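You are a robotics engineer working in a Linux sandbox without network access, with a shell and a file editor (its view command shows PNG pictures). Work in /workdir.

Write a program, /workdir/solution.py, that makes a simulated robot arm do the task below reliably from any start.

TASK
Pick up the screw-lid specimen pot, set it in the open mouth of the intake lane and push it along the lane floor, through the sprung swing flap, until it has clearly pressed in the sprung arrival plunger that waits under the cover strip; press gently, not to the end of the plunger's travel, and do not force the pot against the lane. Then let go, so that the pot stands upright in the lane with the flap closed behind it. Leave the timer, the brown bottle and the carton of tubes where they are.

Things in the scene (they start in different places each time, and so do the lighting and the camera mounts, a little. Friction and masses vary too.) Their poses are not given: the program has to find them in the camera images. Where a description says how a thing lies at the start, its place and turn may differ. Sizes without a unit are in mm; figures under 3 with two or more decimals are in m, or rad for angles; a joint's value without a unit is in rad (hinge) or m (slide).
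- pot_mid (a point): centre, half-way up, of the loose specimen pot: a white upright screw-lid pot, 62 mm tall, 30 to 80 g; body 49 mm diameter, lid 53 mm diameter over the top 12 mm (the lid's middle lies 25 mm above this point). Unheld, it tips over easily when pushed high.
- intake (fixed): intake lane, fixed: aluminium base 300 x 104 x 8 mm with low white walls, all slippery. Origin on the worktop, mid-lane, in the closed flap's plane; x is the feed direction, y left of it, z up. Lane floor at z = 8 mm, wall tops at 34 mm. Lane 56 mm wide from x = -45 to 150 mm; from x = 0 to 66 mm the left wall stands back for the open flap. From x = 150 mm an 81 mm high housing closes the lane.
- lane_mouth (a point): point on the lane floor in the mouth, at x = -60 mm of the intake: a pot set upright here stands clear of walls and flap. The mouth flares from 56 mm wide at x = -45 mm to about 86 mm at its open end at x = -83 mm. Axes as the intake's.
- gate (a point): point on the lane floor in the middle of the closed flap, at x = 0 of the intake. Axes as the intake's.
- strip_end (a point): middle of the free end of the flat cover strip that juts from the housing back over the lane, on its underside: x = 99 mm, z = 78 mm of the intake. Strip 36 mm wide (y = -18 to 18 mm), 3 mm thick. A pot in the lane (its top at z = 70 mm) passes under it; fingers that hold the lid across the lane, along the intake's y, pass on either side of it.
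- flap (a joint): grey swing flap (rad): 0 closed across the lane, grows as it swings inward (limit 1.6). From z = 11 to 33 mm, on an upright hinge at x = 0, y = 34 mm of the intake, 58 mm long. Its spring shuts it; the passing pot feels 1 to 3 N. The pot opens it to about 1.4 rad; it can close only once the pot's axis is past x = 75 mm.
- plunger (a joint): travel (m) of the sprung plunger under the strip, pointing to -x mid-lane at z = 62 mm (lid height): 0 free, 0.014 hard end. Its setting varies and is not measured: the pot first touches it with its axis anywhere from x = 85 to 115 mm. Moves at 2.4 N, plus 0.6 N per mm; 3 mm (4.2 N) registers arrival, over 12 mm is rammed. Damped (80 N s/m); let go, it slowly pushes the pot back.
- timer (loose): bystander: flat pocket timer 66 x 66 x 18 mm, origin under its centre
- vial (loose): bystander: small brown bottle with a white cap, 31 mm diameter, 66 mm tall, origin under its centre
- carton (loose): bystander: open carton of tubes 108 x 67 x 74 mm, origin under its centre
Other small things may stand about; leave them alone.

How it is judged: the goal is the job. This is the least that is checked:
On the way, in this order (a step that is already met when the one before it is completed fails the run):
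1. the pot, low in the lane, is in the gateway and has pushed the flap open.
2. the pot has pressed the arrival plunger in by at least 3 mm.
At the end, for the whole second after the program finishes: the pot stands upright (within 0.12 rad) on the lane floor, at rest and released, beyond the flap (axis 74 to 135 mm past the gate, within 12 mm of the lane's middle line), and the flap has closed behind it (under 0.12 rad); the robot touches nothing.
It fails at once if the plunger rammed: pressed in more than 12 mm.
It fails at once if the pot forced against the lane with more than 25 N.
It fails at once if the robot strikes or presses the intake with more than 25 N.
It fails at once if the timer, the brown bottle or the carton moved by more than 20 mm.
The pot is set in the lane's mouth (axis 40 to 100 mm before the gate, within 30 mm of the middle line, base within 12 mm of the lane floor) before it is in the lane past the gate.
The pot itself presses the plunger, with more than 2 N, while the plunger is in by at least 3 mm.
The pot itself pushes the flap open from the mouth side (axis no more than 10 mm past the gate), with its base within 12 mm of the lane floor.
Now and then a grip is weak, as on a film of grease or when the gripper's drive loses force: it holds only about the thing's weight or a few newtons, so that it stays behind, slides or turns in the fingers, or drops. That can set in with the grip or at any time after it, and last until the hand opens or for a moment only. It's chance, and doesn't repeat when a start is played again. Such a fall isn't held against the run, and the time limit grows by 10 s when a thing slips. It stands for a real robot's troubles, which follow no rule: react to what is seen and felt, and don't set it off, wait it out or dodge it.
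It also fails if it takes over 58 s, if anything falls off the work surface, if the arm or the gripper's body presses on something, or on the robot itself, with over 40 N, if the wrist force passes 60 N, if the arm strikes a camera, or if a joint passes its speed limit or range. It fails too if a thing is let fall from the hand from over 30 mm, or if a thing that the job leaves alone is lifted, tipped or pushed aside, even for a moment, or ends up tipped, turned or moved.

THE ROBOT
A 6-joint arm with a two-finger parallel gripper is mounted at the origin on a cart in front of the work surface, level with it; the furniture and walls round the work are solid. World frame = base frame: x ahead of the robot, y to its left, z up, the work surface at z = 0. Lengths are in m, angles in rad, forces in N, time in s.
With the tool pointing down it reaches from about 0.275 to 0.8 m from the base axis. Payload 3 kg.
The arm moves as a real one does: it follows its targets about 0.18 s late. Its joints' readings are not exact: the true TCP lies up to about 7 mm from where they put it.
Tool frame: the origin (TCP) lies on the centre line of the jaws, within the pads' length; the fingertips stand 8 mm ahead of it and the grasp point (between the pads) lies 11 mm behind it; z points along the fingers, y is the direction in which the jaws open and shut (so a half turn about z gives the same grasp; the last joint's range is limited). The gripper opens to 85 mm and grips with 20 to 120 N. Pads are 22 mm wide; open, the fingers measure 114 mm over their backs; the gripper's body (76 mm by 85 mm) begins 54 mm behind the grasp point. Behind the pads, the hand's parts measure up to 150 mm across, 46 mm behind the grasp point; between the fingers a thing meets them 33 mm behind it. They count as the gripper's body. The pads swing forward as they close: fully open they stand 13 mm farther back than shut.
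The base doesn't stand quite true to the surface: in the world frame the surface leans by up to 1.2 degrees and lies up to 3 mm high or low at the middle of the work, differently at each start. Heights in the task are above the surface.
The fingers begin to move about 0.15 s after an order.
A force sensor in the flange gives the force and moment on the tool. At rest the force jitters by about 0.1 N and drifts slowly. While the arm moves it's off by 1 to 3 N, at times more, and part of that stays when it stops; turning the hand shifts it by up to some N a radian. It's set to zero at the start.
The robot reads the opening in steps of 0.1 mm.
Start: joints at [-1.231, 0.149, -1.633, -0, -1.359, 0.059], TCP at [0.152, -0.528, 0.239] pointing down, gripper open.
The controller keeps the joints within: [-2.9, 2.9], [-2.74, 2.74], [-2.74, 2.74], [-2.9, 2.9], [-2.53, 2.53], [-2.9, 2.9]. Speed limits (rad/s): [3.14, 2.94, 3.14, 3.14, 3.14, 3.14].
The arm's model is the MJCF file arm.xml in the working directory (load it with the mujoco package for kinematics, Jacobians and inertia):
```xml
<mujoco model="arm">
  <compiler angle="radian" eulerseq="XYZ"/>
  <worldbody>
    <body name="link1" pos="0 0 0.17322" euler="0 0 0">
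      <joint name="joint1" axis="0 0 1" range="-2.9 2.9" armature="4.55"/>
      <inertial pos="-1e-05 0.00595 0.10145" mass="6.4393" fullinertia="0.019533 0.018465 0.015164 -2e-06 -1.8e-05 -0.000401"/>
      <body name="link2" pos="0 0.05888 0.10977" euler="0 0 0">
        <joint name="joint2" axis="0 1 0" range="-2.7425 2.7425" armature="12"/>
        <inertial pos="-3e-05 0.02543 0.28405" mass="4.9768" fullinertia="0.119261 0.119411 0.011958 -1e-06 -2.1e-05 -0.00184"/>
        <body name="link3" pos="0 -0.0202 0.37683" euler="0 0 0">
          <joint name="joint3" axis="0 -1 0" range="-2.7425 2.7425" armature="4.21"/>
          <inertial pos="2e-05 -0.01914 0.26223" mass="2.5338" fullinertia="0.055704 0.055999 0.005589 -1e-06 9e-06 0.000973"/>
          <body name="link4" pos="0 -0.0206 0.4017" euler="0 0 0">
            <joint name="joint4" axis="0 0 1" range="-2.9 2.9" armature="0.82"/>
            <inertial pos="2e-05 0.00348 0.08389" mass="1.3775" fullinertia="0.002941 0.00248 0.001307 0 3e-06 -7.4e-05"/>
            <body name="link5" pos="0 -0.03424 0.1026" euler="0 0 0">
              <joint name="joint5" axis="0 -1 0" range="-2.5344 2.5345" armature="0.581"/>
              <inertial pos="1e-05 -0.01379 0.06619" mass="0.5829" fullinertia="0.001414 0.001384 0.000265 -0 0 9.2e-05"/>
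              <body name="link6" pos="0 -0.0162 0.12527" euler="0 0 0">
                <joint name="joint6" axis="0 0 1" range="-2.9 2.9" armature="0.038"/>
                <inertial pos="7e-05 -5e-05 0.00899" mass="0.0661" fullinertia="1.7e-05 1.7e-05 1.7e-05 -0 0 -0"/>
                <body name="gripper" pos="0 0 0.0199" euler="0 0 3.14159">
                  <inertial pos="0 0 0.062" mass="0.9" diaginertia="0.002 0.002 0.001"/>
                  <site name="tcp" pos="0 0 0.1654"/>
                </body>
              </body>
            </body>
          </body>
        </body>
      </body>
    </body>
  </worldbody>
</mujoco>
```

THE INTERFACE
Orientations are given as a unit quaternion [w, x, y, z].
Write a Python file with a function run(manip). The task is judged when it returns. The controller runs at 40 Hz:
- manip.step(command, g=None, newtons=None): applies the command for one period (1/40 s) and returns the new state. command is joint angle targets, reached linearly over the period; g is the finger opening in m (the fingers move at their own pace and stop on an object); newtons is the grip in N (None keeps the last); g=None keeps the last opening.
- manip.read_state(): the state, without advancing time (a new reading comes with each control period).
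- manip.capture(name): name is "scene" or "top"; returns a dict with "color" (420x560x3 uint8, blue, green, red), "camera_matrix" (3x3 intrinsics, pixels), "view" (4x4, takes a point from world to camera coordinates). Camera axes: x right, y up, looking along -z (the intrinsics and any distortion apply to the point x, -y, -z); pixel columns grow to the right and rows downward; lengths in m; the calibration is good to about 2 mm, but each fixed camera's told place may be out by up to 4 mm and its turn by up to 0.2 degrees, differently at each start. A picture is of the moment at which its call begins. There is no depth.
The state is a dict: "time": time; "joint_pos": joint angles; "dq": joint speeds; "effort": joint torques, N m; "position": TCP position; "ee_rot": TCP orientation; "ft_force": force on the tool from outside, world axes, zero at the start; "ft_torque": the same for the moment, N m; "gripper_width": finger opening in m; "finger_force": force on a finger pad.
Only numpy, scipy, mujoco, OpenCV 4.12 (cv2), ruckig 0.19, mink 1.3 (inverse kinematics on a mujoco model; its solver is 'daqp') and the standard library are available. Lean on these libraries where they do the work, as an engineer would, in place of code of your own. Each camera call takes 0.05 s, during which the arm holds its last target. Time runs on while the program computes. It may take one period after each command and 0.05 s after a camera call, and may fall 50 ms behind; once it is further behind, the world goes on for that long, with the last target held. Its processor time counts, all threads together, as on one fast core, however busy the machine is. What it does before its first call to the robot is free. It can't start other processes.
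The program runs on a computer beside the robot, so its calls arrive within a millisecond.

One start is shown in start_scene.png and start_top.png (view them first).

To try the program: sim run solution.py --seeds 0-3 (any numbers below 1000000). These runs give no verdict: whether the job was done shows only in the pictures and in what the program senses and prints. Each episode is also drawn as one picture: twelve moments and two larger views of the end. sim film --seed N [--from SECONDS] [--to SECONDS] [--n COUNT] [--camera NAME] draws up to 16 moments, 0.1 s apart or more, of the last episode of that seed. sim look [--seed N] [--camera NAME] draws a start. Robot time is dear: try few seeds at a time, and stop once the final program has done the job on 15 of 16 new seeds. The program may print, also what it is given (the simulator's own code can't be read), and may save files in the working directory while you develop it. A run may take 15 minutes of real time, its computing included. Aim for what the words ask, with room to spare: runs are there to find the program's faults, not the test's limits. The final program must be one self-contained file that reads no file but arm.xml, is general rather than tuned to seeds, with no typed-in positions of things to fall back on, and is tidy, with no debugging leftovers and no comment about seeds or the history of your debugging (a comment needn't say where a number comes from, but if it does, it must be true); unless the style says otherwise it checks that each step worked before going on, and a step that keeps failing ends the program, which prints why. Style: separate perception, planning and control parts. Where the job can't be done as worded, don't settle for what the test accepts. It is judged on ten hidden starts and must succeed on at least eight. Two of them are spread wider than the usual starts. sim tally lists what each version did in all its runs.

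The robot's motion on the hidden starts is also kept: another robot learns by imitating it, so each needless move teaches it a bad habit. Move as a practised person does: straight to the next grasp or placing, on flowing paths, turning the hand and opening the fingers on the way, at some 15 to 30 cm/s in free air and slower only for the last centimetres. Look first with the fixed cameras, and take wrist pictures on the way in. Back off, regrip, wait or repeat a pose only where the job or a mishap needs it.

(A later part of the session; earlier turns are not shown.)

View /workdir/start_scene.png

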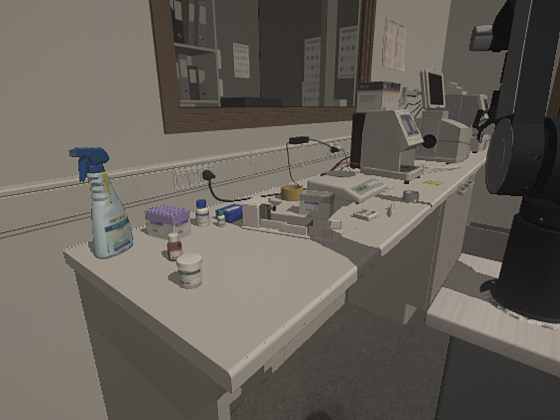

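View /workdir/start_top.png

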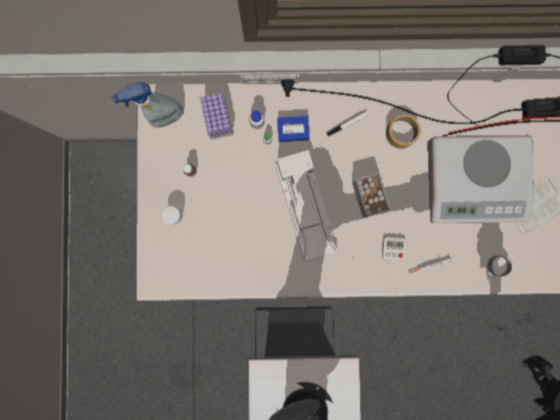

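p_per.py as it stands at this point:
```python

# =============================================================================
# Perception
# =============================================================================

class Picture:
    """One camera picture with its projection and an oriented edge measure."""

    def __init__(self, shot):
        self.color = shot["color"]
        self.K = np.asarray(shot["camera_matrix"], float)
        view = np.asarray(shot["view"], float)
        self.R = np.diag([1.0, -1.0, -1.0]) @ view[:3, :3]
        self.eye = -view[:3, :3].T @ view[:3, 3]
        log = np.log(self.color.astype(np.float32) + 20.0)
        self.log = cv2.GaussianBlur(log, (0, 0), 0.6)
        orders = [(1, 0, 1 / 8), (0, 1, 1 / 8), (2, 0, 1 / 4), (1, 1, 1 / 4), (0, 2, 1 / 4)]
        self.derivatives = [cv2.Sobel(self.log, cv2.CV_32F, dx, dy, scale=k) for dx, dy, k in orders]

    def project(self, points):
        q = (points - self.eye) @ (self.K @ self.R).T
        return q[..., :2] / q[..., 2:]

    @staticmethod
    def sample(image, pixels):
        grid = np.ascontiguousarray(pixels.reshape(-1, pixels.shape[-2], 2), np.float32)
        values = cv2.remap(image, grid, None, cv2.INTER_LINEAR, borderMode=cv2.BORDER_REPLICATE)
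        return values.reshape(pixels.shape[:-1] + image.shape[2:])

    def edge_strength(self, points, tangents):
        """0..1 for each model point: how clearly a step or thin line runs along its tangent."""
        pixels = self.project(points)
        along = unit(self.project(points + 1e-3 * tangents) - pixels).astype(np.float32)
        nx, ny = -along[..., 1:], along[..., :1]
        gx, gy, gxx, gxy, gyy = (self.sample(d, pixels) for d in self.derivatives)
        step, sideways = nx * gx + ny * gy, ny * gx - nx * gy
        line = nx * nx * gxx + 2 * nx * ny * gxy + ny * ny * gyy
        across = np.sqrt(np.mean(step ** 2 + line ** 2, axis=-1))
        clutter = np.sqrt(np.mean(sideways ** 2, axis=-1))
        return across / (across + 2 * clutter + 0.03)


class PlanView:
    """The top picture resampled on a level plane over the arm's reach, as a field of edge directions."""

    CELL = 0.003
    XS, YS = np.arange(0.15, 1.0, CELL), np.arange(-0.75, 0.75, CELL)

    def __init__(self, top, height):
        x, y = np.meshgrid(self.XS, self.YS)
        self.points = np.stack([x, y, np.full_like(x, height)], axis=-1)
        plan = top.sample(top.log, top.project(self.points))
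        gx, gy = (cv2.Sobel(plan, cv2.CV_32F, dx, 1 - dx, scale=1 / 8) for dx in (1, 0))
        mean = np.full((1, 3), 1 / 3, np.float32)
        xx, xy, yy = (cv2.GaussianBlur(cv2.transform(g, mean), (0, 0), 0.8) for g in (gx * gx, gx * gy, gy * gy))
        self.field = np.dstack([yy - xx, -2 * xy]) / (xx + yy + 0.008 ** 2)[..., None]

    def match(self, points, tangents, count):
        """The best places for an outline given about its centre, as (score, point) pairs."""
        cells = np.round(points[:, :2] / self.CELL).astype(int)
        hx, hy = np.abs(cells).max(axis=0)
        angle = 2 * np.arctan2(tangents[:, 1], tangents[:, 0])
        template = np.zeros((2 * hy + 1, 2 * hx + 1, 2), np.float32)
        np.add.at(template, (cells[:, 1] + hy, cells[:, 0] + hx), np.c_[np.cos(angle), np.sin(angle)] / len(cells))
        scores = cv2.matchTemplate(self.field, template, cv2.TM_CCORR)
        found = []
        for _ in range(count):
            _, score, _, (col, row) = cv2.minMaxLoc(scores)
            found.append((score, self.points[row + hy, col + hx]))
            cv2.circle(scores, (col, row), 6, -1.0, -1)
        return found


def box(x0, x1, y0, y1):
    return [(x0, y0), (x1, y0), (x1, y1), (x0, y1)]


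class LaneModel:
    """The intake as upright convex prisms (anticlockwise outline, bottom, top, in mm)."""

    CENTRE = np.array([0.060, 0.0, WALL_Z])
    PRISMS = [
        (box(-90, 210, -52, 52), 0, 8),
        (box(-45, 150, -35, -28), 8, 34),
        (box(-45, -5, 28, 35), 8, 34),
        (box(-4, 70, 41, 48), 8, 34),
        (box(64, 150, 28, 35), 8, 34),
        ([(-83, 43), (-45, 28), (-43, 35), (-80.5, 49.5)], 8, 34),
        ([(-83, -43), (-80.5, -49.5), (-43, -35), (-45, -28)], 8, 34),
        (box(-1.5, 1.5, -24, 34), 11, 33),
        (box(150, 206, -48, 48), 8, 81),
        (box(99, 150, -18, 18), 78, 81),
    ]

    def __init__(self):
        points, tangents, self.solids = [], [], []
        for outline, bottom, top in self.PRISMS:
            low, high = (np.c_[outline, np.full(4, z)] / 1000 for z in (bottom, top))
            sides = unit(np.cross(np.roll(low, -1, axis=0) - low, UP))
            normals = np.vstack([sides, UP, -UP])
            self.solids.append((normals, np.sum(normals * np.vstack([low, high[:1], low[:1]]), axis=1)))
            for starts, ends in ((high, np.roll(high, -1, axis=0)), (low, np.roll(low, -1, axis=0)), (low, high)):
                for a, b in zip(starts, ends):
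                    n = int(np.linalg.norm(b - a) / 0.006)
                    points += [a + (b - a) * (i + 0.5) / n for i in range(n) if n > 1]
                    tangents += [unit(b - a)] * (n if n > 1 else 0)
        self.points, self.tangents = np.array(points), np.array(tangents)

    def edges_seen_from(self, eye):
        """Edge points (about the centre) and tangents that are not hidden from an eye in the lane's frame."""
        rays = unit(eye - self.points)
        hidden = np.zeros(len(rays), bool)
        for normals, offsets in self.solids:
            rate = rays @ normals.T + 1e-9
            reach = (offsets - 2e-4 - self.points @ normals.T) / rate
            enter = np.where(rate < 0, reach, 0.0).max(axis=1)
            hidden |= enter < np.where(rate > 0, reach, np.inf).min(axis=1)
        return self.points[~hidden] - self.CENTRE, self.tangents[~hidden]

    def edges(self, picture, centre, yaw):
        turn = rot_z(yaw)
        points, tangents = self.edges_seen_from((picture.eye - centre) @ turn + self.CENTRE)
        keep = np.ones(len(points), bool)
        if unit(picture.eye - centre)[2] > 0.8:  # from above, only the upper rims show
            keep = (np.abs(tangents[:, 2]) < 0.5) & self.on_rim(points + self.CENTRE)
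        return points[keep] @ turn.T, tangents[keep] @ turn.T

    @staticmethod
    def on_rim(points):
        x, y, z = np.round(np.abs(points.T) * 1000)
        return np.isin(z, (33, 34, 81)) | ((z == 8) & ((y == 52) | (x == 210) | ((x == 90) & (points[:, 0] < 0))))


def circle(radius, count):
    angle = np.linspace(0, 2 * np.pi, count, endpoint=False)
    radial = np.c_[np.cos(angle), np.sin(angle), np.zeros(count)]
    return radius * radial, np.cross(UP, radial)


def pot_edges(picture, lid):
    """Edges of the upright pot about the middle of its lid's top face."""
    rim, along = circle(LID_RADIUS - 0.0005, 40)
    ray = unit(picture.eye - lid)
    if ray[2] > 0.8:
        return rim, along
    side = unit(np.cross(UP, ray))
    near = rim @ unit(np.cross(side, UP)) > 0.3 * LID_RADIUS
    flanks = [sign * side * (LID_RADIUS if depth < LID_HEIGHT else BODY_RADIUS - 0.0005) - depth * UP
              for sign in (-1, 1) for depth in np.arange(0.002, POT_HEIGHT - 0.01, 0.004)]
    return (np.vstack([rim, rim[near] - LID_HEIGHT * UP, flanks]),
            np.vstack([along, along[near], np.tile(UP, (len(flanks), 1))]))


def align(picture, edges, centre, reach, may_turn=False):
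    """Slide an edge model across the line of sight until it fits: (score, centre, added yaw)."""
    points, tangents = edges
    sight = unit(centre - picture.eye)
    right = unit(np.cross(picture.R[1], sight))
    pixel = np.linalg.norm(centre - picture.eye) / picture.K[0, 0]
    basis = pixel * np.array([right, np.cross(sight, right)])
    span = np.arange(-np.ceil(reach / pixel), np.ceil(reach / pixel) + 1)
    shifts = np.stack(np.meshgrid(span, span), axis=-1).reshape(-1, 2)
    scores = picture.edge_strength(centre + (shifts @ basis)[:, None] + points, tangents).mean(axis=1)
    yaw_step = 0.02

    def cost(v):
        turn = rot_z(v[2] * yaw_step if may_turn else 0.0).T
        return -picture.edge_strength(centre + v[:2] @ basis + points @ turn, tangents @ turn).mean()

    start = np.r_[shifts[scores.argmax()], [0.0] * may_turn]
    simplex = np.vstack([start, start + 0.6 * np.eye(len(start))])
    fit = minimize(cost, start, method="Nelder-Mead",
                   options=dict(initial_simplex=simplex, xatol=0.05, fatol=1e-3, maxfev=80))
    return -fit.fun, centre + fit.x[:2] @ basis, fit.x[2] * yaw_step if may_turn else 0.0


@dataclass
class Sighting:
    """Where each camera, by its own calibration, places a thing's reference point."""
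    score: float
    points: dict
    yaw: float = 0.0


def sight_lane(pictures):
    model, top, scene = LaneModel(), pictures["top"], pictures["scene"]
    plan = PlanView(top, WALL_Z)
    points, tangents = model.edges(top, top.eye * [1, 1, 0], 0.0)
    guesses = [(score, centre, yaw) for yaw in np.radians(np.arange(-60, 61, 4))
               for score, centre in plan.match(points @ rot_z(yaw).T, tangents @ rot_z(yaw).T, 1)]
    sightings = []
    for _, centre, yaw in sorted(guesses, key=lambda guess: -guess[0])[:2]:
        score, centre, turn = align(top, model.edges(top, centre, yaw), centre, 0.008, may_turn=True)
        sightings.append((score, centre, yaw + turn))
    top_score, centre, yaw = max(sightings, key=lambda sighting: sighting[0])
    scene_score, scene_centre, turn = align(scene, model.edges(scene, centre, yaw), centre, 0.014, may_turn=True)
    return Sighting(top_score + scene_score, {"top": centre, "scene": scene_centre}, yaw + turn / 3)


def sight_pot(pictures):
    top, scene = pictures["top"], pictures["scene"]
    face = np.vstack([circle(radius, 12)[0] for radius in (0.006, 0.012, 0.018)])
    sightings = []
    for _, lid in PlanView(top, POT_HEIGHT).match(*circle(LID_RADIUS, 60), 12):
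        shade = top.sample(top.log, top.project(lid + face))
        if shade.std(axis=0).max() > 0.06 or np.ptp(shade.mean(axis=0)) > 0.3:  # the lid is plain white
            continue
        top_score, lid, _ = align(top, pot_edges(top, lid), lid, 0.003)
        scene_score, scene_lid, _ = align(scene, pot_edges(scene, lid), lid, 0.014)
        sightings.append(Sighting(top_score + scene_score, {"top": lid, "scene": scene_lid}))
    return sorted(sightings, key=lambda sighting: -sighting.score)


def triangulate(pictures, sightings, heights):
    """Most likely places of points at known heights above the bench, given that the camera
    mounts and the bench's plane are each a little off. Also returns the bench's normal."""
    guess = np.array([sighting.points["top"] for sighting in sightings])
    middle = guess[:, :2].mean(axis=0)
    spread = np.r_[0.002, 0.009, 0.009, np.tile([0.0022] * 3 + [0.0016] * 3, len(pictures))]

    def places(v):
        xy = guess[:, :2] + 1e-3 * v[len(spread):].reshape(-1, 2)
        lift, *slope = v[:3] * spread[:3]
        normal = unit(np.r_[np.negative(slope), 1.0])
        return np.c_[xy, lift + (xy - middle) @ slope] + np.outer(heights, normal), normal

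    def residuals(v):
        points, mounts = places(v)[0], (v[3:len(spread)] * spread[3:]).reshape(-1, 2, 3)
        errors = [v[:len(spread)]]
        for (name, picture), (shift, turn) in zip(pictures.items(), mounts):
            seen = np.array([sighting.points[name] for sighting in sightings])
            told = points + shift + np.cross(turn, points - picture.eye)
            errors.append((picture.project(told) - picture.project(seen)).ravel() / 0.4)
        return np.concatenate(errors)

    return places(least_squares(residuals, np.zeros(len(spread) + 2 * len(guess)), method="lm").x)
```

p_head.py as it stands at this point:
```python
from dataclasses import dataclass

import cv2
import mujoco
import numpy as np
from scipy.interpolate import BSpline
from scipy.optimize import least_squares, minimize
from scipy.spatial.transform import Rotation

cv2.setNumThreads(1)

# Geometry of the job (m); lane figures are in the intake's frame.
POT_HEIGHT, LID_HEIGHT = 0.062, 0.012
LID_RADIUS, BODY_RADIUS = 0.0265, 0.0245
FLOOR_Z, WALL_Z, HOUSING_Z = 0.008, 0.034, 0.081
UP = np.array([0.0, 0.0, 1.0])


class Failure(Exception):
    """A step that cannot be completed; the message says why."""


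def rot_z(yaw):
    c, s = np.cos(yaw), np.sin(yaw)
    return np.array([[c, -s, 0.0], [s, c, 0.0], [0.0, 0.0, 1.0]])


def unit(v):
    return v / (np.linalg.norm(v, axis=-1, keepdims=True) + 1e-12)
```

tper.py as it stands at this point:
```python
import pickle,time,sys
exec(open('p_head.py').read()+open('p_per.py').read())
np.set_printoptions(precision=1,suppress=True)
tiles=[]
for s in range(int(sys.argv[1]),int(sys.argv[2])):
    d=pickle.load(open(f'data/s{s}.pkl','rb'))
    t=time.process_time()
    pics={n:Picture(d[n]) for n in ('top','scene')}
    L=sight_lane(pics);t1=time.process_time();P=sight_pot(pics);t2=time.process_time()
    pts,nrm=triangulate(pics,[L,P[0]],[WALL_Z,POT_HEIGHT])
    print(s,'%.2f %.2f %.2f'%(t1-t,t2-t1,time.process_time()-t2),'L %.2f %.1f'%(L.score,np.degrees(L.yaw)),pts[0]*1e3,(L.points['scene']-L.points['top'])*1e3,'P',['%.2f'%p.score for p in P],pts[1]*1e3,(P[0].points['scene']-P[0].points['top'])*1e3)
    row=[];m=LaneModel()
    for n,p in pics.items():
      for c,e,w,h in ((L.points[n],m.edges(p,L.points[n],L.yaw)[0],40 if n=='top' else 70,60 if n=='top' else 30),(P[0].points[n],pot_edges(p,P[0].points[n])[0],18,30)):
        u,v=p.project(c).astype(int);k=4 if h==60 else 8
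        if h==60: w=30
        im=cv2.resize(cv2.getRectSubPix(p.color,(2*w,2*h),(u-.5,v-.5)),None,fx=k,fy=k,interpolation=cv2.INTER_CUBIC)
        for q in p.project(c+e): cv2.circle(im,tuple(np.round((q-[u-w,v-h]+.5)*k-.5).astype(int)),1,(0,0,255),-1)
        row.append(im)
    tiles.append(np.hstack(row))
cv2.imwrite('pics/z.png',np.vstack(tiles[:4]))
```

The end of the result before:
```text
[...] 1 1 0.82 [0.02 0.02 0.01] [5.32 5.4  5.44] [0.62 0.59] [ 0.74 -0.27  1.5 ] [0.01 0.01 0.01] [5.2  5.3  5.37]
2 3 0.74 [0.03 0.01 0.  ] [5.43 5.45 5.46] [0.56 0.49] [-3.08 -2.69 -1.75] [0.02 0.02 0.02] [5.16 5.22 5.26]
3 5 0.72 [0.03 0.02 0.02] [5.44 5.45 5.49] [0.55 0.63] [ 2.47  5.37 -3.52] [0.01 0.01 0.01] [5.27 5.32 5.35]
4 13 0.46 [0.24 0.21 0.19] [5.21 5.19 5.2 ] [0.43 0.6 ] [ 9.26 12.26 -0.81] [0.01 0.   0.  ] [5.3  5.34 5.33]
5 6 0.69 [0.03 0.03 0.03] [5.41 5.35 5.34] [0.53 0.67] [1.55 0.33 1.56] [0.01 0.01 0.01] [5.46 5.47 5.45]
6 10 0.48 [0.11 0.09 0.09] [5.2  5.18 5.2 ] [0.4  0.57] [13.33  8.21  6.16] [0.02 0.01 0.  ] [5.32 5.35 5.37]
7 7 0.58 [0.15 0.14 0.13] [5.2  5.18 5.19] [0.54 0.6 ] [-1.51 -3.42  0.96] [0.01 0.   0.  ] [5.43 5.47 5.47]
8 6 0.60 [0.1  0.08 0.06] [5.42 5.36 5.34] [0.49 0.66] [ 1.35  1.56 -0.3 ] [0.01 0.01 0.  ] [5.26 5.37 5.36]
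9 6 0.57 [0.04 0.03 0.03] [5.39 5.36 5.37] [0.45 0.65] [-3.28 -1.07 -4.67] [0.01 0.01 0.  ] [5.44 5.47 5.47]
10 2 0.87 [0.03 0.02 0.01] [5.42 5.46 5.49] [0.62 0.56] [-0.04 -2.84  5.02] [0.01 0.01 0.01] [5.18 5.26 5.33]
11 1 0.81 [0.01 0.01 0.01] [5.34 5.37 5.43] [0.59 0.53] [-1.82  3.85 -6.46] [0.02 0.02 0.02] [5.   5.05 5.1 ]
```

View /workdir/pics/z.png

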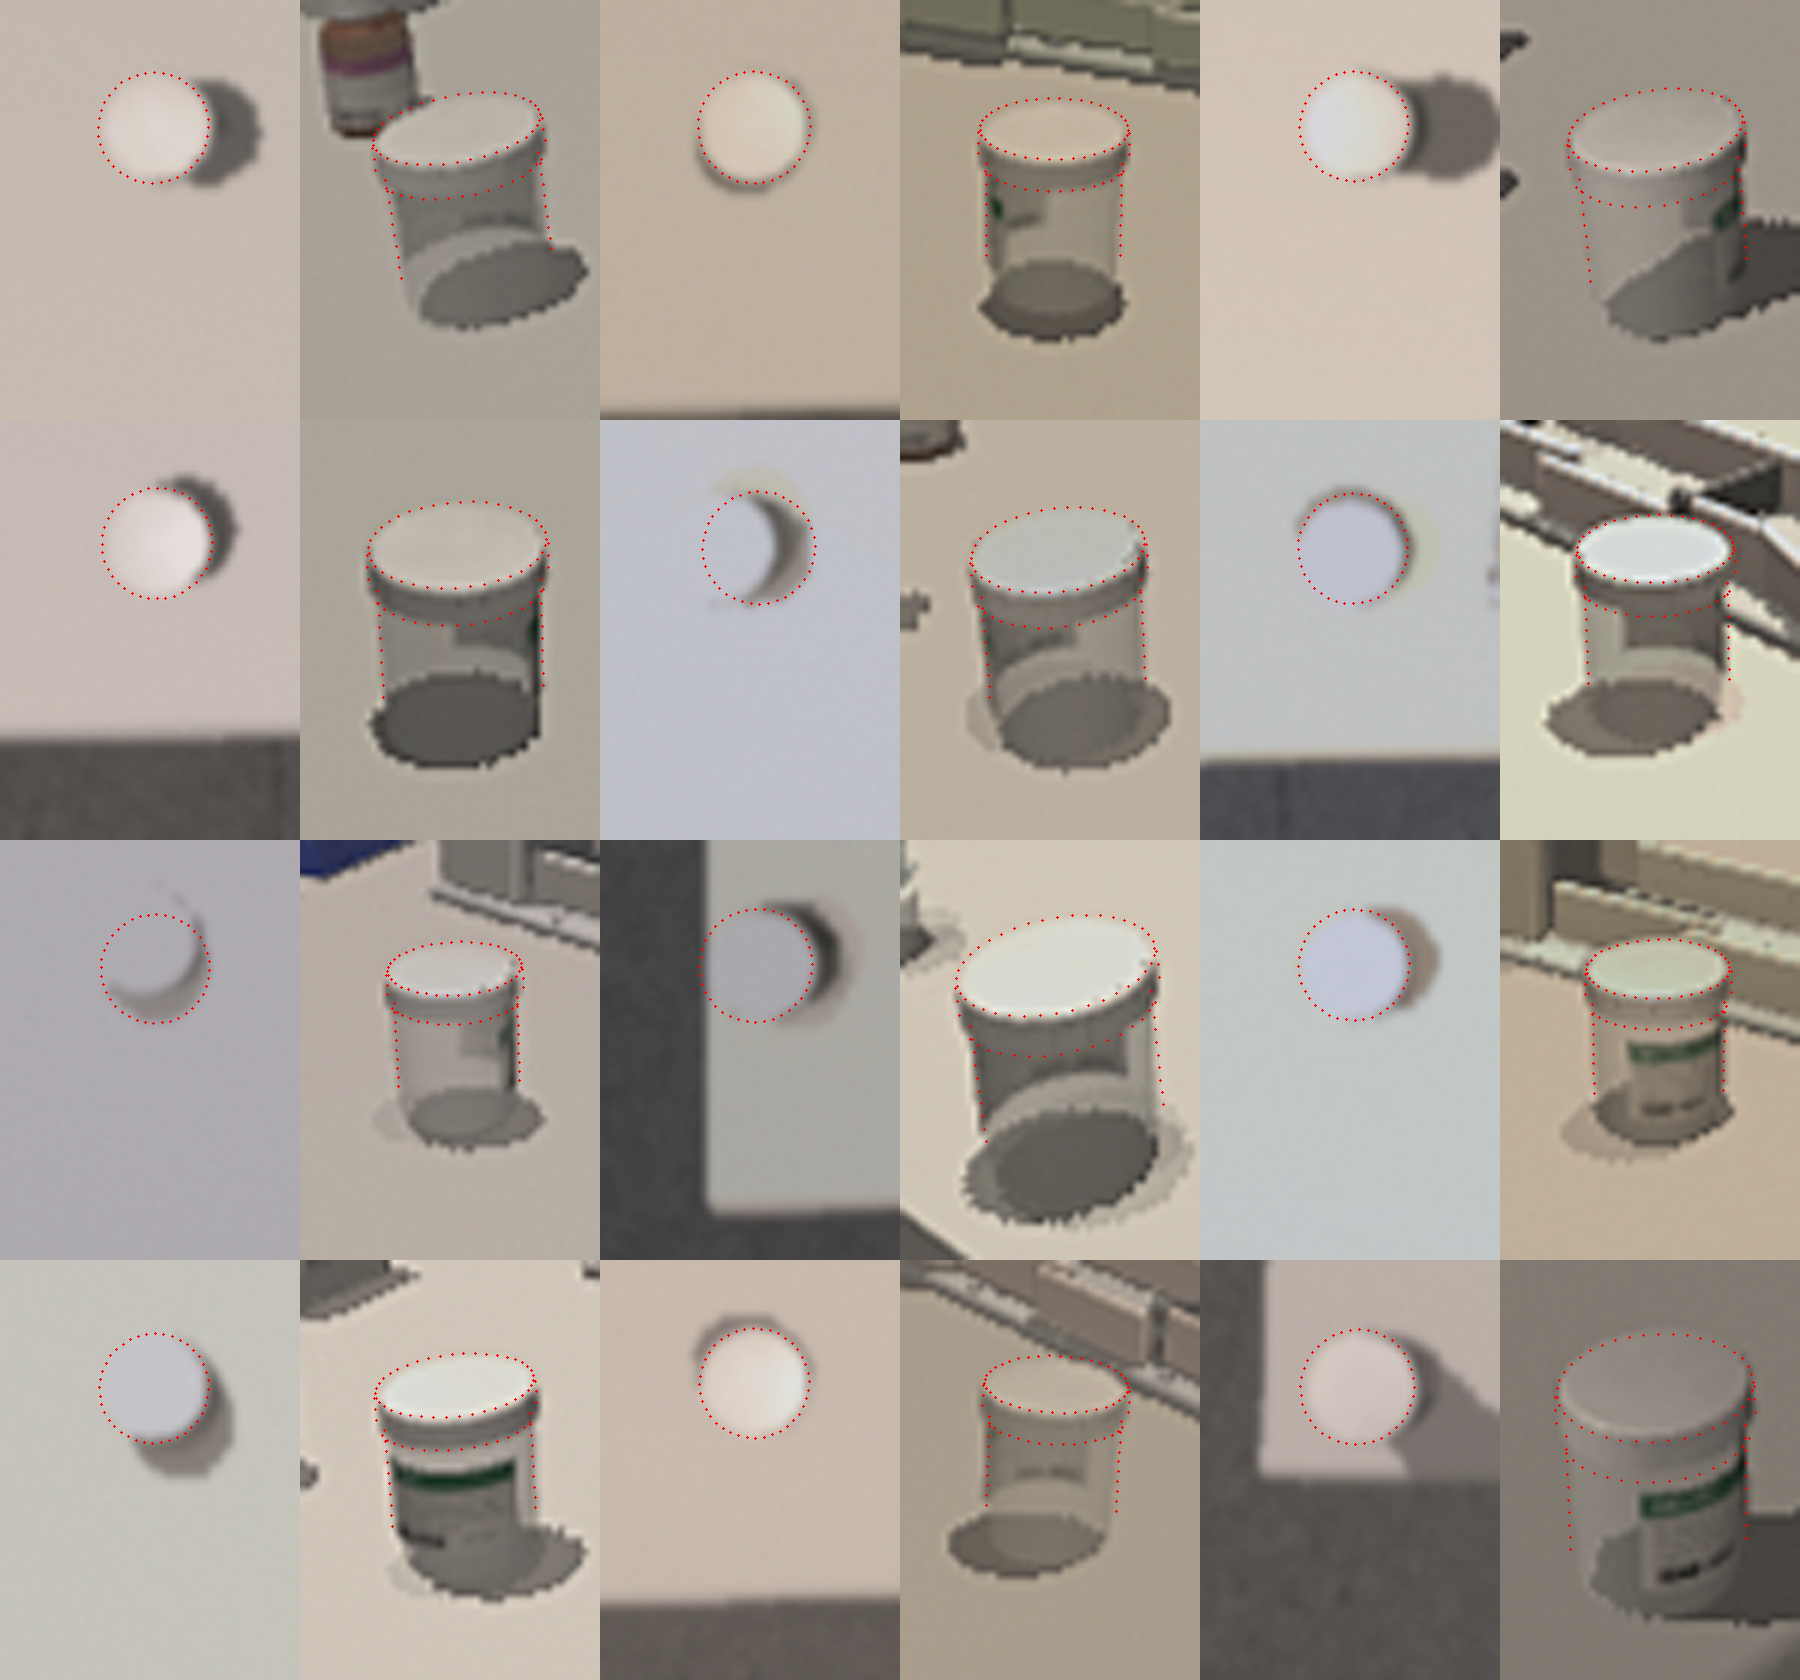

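```bash
cd /workdir; python - <<'E'
s=open('p_per.py').read()
a=s.index('class PlanView'); b=s.index('def box(')
s=s[:a]+'''class PlanView:
    """A picture resampled on a level plane over the arm's reach, as a field of edge directions."""

    CELL = 0.0035
    XS, YS = 0.2 + CELL * np.arange(200), CELL * np.arange(-180, 180)

    def __init__(self, picture, height):
        x, y = np.meshgrid(self.XS, self.YS)
        self.points = np.stack([x, y, np.full_like(x, height)], axis=-1)
        self.in_reach = (np.hypot(x, y) > 0.25) & (np.hypot(x, y) < 0.8)
        self.plan = picture.sample(picture.log, picture.project(self.points))
        gx, gy = (cv2.Sobel(self.plan, cv2.CV_32F, dx, 1 - dx, scale=1 / 8) for dx in (1, 0))
        mean = np.full((1, 3), 1 / 3, np.float32)
        xx, xy, yy = (cv2.GaussianBlur(cv2.transform(g, mean), (0, 0), 0.7) for g in (gx * gx, gx * gy, gy * gy))
        self.spectrum = fft2(((yy - xx) - 2j * xy) / (xx + yy + 0.008 ** 2))

    def match(self, points, tangents, count, allowed=True):
        """The best places for an outline given about its centre, as (score, point) pairs."""
        cols, rows = np.round(points[:, :2].T / self.CELL).astype(int)
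        template = np.zeros_like(self.spectrum)
        np.add.at(template, (rows, cols), (tangents[:, 0] + 1j * tangents[:, 1]) ** 2 / len(points))
        scores = np.where(self.in_reach & allowed, ifft2(self.spectrum * fft2(template).conj()).real, -1)
        found = []
        for _ in range(count):
            _, score, _, (col, row) = cv2.minMaxLoc(scores)
            found.append((score, self.points[row, col]))
            cv2.circle(scores, (col, row), 5, -1.0, -1)
        return found

    def plain(self, radius):
        """Mask of the places round which the picture is of one even colour."""
        size = 2 * round(radius / self.CELL) + 1
        disc = cv2.getStructuringElement(cv2.MORPH_ELLIPSE, (size, size))
        return cv2.morphologyEx(self.plan, cv2.MORPH_GRADIENT, disc).max(axis=2) < 0.2


'''+s[b:]
a=s.index('def pot_edges'); b=s.index('def triangulate')
s=s[:a]+'''def pot_edges(picture, lid):
    """Side-view edges of the upright pot, about the middle of its lid's top face."""
    rim, along = circle(LID_RADIUS, 40)
    side = unit(np.cross(UP, picture.eye - lid))
    near = rim @ np.cross(side, UP) > 0.3 * LID_RADIUS
    flanks = [sign * side * (LID_RADIUS if depth < LID_HEIGHT else BODY_RADIUS) - depth * UP
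              for sign in (-1, 1) for depth in np.arange(0.002, POT_HEIGHT - 0.015, 0.004)]
    return (np.vstack([rim, rim[near] - LID_HEIGHT * UP, flanks]),
            np.vstack([along, along[near], np.tile(UP, (len(flanks), 1))]))


def lid_likeness(picture, lids):
    """How well each point passes for the middle of a plain disc that is brighter than its surround."""
    rim = picture.project(lids + circle(LID_RADIUS - 0.0005, 32)[0])
    middle = picture.project(lids)
    outward = unit(np.roll(rim, 1, axis=-2) - np.roll(rim, -1, axis=-2))[..., ::-1] * [1, -1]
    outward *= np.sign(np.sum(outward * (rim - middle), axis=-1, keepdims=True))
    outside, inside, inner, face = (picture.sample(picture.log, pixels) for pixels in (
        rim + 0.8 * outward, rim - 0.8 * outward, rim - 1.8 * outward, (rim + middle) / 2))
    contrast = (inside - outside).mean(axis=-1)
    blemish = np.abs(np.concatenate([inner, face], axis=-2) - face.mean(axis=-2, keepdims=True))
    tint = np.ptp(face.mean(axis=-2), axis=-1)
    return (np.mean(contrast / np.sqrt(np.abs(contrast) + 0.03), axis=-1)
            - 3 * blemish.mean(axis=(-1, -2)) - np.maximum(tint - 0.25, 0))


def align(picture, fitness, centre, reach, may_turn=False):
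    """Slide a model across the line of sight to the best fitness(centres, turn): (score, centre, turn)."""
    sight = unit(centre - picture.eye)
    right = unit(np.cross(picture.R[1], sight))
    pixel = np.linalg.norm(centre - picture.eye) / picture.K[0, 0]
    basis = pixel * np.array([right, np.cross(sight, right)])
    span = np.arange(-np.ceil(reach / pixel), np.ceil(reach / pixel) + 1)
    shifts = np.stack(np.meshgrid(span, span), axis=-1).reshape(-1, 2)
    start = np.r_[shifts[fitness((centre + shifts @ basis)[:, None], 0.0).argmax()], [0.0] * may_turn]

    def pose(v):
        return centre + v[:2] @ basis, 0.02 * v[2] if may_turn else 0.0

    def cost(v):
        place, turn = pose(v)
        return -fitness(place[None, None], turn)[0]

    simplex = np.vstack([start, start + 0.6 * np.eye(len(start))])
    fit = minimize(cost, start, method="Nelder-Mead",
                   options=dict(initial_simplex=simplex, xatol=0.06, fatol=1e-2, maxfev=70))
    return (-fit.fun, *pose(fit.x))


def edge_fitness(picture, edges):
    points, tangents = edges
    return lambda centres, turn: picture.edge_strength(
        centres + points @ rot_z(turn).T, tangents @ rot_z(turn).T).mean(axis=-1)


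@dataclass
class Sighting:
    """Where each camera, by its own calibration, places a thing's reference point."""
    score: float
    points: dict
    yaw: float = 0.0


def sight_lane(pictures):
    model, top, scene = LaneModel(), pictures["top"], pictures["scene"]
    plan = PlanView(top, WALL_Z)
    points, tangents = model.edges(top, top.eye * [1, 1, 0], 0.0)
    guesses = [(score, centre, yaw) for yaw in np.radians(np.arange(-60, 61, 3))
               for score, centre in plan.match(points @ rot_z(yaw).T, tangents @ rot_z(yaw).T, 1)]
    sightings = []
    for _, centre, yaw in sorted(guesses, key=lambda guess: -guess[0])[:2]:
        score, centre, turn = align(top, edge_fitness(top, model.edges(top, centre, yaw)), centre, 0.008, True)
        sightings.append((score, centre, yaw + turn))
    top_score, centre, yaw = max(sightings, key=lambda sighting: sighting[0])
    scene_score, scene_centre, turn = align(
        scene, edge_fitness(scene, model.edges(scene, centre, yaw)), centre, 0.016, True)
    return Sighting(top_score + scene_score, {"top": centre, "scene": scene_centre}, yaw + turn / 3)


def sight_pot(pictures):
    """The lid can match the bench's white from above, so the side view leads the search."""
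    top, scene = pictures["top"], pictures["scene"]
    plan = PlanView(scene, POT_HEIGHT)
    sightings = []
    for _, lid in plan.match(*circle(LID_RADIUS, 60), 8, plan.plain(0.014)):
        outline = edge_fitness(scene, pot_edges(scene, lid))
        scene_score, lid, _ = align(scene, lambda c, _: outline(c, 0.0) + lid_likeness(scene, c), lid, 0.004)
        sightings.append((scene_score, lid))
    out=[]
    for scene_score, lid in sorted(sightings, key=lambda sighting: -sighting[0])[:3]:
        top_score, top_lid, _ = align(top, lambda c, _: lid_likeness(top, c), lid, 0.025)
        out.append(Sighting(top_score + scene_score, {"top": top_lid, "scene": lid},top_score))
    return sorted(out, key=lambda sighting: -sighting.score)


'''+s[b:]
open('p_per.py','w').write(s)
s=open('p_head.py').read().replace("from scipy.interp","from scipy.fft import fft2, ifft2\nfrom scipy.interp")
open('p_head.py','w').write(s)
s=open('tper.py').read().replace("'%.2f'%p.score","'%.2f/%.2f'%(p.score,p.yaw)").replace("pot_edges(p,P[0].points[n])[0]","(pot_edges(p,P[0].points[n])[0] if n=='scene' else circle(.026,30)[0])")
open('tper.py','w').write(s)
E
python tper.py 0 12; python tper.py 4 8 >/dev/null
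```

View /workdir/pics/z.png

```text
0 0.23 0.20 0.02 L 1.19 -17.0 [ 545.7 -114.3   32.2] [-6.6 -3.8 -0.6] P ['1.19/0.23', '0.93/0.08', '0.69/0.15'] [555.5 375.5  64.7] [ 1.  -8.3 -1.8]
1 0.20 0.17 0.02 L 1.26 14.7 [555.   20.1  33.9] [0.4 0.3 0. ] P ['1.08/0.20', '0.64/0.12', '0.61/0.10'] [463.4 246.   62.2] [ 1.2 -2.3 -0.3]
2 0.23 0.20 0.02 L 1.22 -13.6 [584.3  60.2  31.4] [-1.8  1.1 -5.5] P ['0.88/0.21', '0.65/0.10', '0.64/0.10'] [480.9 371.7  61.6] [-8.   2.5  0.6]
3 0.24 0.15 0.02 L 1.22 0.6 [596.5 -38.3  34. ] [-2.5 -1.  -2. ] P ['1.11/0.22', '0.64/0.10', '0.62/0.10'] [422.2 362.   59.8] [-2.9  8.8  2.1]
4 0.22 0.18 0.02 L 1.14 -14.5 [580.5 -49.   35.4] [4.5 1.6 3.4] P ['1.01/0.17', '0.94/0.13', '0.67/0.12'] [486.9 401.6  62.8] [ 5.7 -4.  -1.1]
5 0.25 0.16 0.02 L 1.15 -7.4 [544.4 146.2  33.5] [ 3.6  3.1 -0.1] P ['1.51/0.18', '0.74/0.06', '0.57/0.12'] [428.  276.1  63.6] [ 5.8 -3.2 -0.7]
6 0.19 0.16 0.02 L 1.08 -4.1 [562.7   8.5  34.6] [3.1 1.  2.6] P ['0.99/0.13', '0.65/0.10', '0.52/0.10'] [542.7 220.8  63.6] [ 9.8 -6.9 -0.5]
7 0.18 0.17 0.02 L 1.17 -9.5 [578.   82.   31.2] [-3.4 -1.3 -3.6] P ['1.26/0.32', '0.49/0.12', '0.37/-0.16'] [444.7 437.1  64.5] [ 2.7 -5.  -1.5]
8 0.20 0.16 0.02 L 1.17 10.7 [550.8 140.5  33.5] [ 1.7  2.3 -1.3] P ['1.27/0.16', '0.94/0.15', '0.54/0.09'] [491.9 267.2  62.4] [1.6 0.7 0.1]
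9 0.18 0.16 0.02 L 1.14 9.4 [582.9  76.3  32.5] [-10.2  -6.2  -4.9] P ['1.15/0.20', '0.61/0.00', '0.26/0.04'] [550.7 357.5  60.6] [-12.9   3.1   0.2]
10 0.18 0.19 0.02 L 1.24 -12.5 [553.5  15.4  33.5] [-2.3 -1.7  0.1] P ['1.13/0.22', '0.70/0.11', '0.57/0.10'] [434.9 215.6  64.3] [  6.5 -10.8  -1.5]
11 0.19 0.17 0.02 L 1.17 -15.7 [532.7  60.   34.5] [ 3.6  3.5 -1.8] P ['0.86/0.25', '0.57/0.09', '0.54/0.10'] [367.1 417.4  58.3] [-6.1  9.3  2.9]
```

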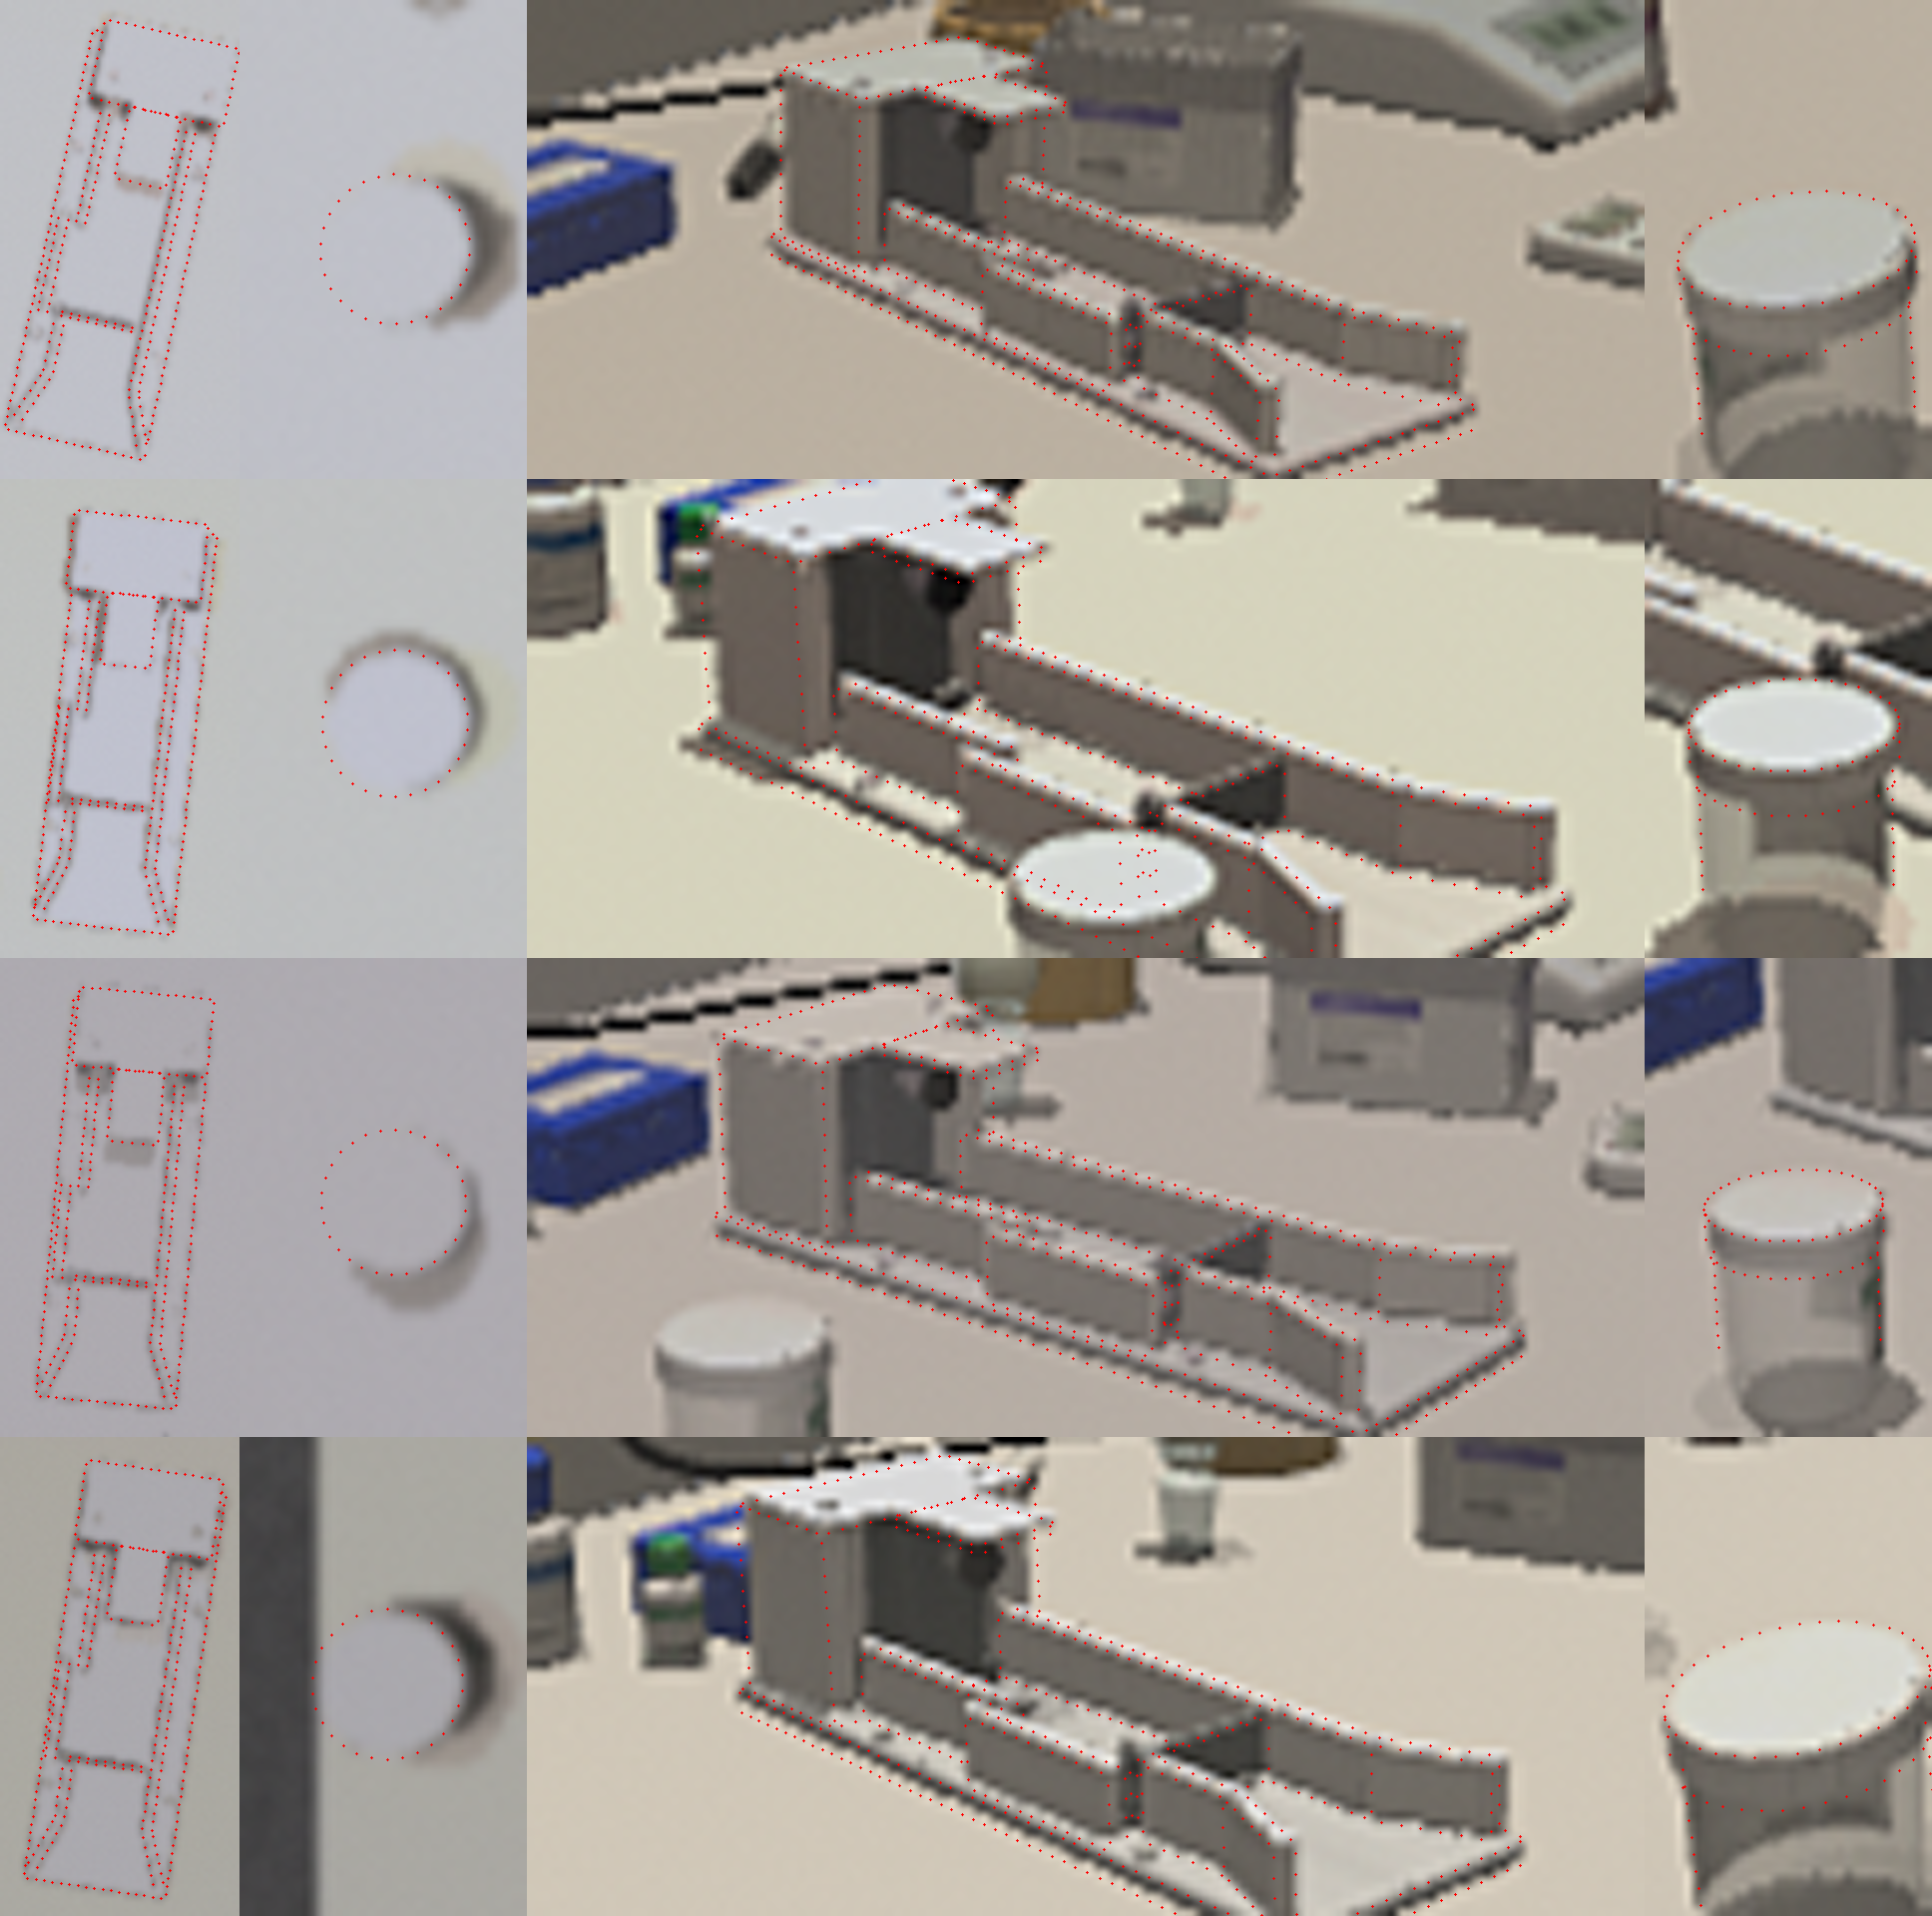

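```bash
cd /workdir; cat > dbg.py <<'E'

import pickle as _pk, traceback as _tb
_run = run
class _Log:
    def __init__(s, m): s.m=m; s.rows=[]; s.shots=[]; s.notes=[]
    def step(s, c, g=None, newtons=None):
        st=s.m.step(c,g,newtons); s.rows.append(dict(st,cmd=np.array(c),g=g)); return st
    def read_state(s): return s.m.read_state()
    def capture(s,n):
        t=s.m.read_state(); c=s.m.capture(n); s.shots.append((n,t,c)); return c
def note(**k): _L.notes.append((len(_L.rows),k))
def run(manip):
    global _L
    _L=_Log(manip)
    try: _run(_L)
    except Exception: print(_tb.format_exc())
    top=[c for n,t,c in _L.shots if n=='top'][0]
    tag='%08d'%int(abs(top['view'][0,3])*1e8)
    _pk.dump(dict(rows=_L.rows,shots=_L.shots,notes=_L.notes,top=top,scene=[c for n,t,c in _L.shots if n=='scene'][0]),open(f'data/t{tag}.pkl','wb'))
    print('TAG',tag)
E
cat > ren.py <<'E'
import sys,re,os
seed=None
for l in sys.stdin:
    m=re.match(r'seed (\d+)',l)
    if m: seed=m.group(1)
    m=re.search(r'TAG (\d+)',l)
    if m: os.rename(f'data/t{m.group(1)}.pkl',f'data/s{seed}.pkl')
    else: print(l,end='')
E
cat > e1.py <<'E'
import mink
model=mujoco.MjModel.from_xml_path('arm.xml')
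conf=mink.Configuration(model); task=mink.FrameTask('tcp','site',1.0,1.0)
def ik(p,R):
    task.set_target(mink.SE3.from_rotation_and_translation(mink.SO3.from_matrix(R),p))
    for _ in range(2): conf.integrate_inplace(mink.solve_ik(conf,[task],1.0,'daqp',damping=1e-8),1.0)
    return conf.q.copy()
def run(m):
    st=m.read_state(); conf.update(st['joint_pos'])
    pics={n:Picture(m.capture(n)) for n in ('top','scene')}
    L=sight_lane(pics);P=sight_pot(pics)[0]
    (c,lid),nrm=triangulate(pics,[L,P],[WALL_Z,POT_HEIGHT])
    A=rot_z(L.yaw); O=c-A@LaneModel.CENTRE
    note(O=O,A=A,lid=lid)
    R=A@np.diag([1,-1,-1.]); S=dict(p=st['position'].copy(),R=Rotation.from_quat(st['ee_rot'],scalar_first=True).as_matrix(),st=st)
    def step(p,R,g=None,n=None):
        S.update(p=p.copy(),R=R); S['st']=m.step(ik(p,R),g,n); return S['st']
    def go(p,T,R1=R,via=None):
        p0,R0=S['p'],S['R']; rv=Rotation.from_matrix(R0.T@R1).as_rotvec(); v=(p0+p)/2 if via is None else via
        for t in np.arange(1,T*40+1)/(T*40):
            s=t**3*(10-15*t+6*t*t); step((1-s)**2*p0+2*s*(1-s)*v+s*s*p,R0@Rotation.from_rotvec(rv*s).as_matrix())
    def wait(T,g=None,n=None):
        for _ in range(int(T*40)): step(S['p'],S['R'],g,n)
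    go(lid+[0,0,.07],4,via=np.array([.48,-.2,.22])); go(lid-[0,0,.011],1); wait(.3); m.capture('scene'); m.capture('top')
    wait(1,0.0,60); m.capture('scene'); note(a='gripped')
    go(lid+[0,0,.05],1); mouth=O+A@[-.07,0,.059]
    go(mouth+[0,0,.055],2); go(mouth+[0,0,.012],1); wait(.4); m.capture('scene')
    f0=S['st']['ft_force'].copy(); note(a='down',f0=f0)
    while S['st']['ft_force'][2]-f0[2]<3 and S['p'][2]>mouth[2]-.015: step(S['p']-[0,0,.008/40],R)
    wait(.5); m.capture('scene'); m.capture('top'); note(a='push')
    hist=[]
    while True:
        f=A.T@(S['st']['ft_force']-f0); x=(A.T@(S['p']-O))[0]
        v=[.025 if x<.065 else .012,np.clip(.002*np.sign(f[1])*max(abs(f[1])-2,0),-.02,.02),np.clip(.001*(f[2]-3),-.01,.01)]
        step(S['p']+A@v/40,R); hist.append(f[0])
        if x>.08 and hist[-20]-f[0]>2.5 or x>.122 or np.linalg.norm(f)>16: break
    note(a='touch')
    go(S['p']+A@[.003,0,0],.5); wait(1); m.capture('scene'); go(S['p']-A@[.008,0,0],1); wait(.7); m.capture('scene'); wait(.7,.075); go(S['p']+[0,0,.09],1); wait(.3); m.capture('scene'); m.capture('top')
E
cat p_head.py p_per.py e1.py dbg.py > x1.py; sim run x1.py --seeds 0-1 | python ren.py; python -c "import matplotlib; print(matplotlib.__version__)"; ls pics
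```

```text
seed 0: ran (20.48 s, 0.71 s of it while the program computed)
  peaks (forces smoothed over 0.04 s; joint_speed as a share of its limit): {'wrist_N': 51.31, 'joint_speed': 0.33}
  printed:
seed 1: ran (20.12 s, 0.54 s of it while the program computed)
  peaks (forces smoothed over 0.04 s; joint_speed as a share of its limit): {'wrist_N': 49.15, 'joint_speed': 0.29}
  printed:
seed 0 drawn, picture: /workdir/pics/film_14_0.png
seed 1 drawn, picture: /workdir/pics/film_14_1.png
2 run
film_14_0.png
film_14_1.png
look_1.png
m_scene.png
m_top.png
z.png
z2.png
Traceback (most recent call last):
  File "<string>", line 1, in <module>
    import matplotlib; print(matplotlib.__version__)
    ^^^^^^^^^^^^^^^^^
ModuleNotFoundError: No module named 'matplotlib'
```

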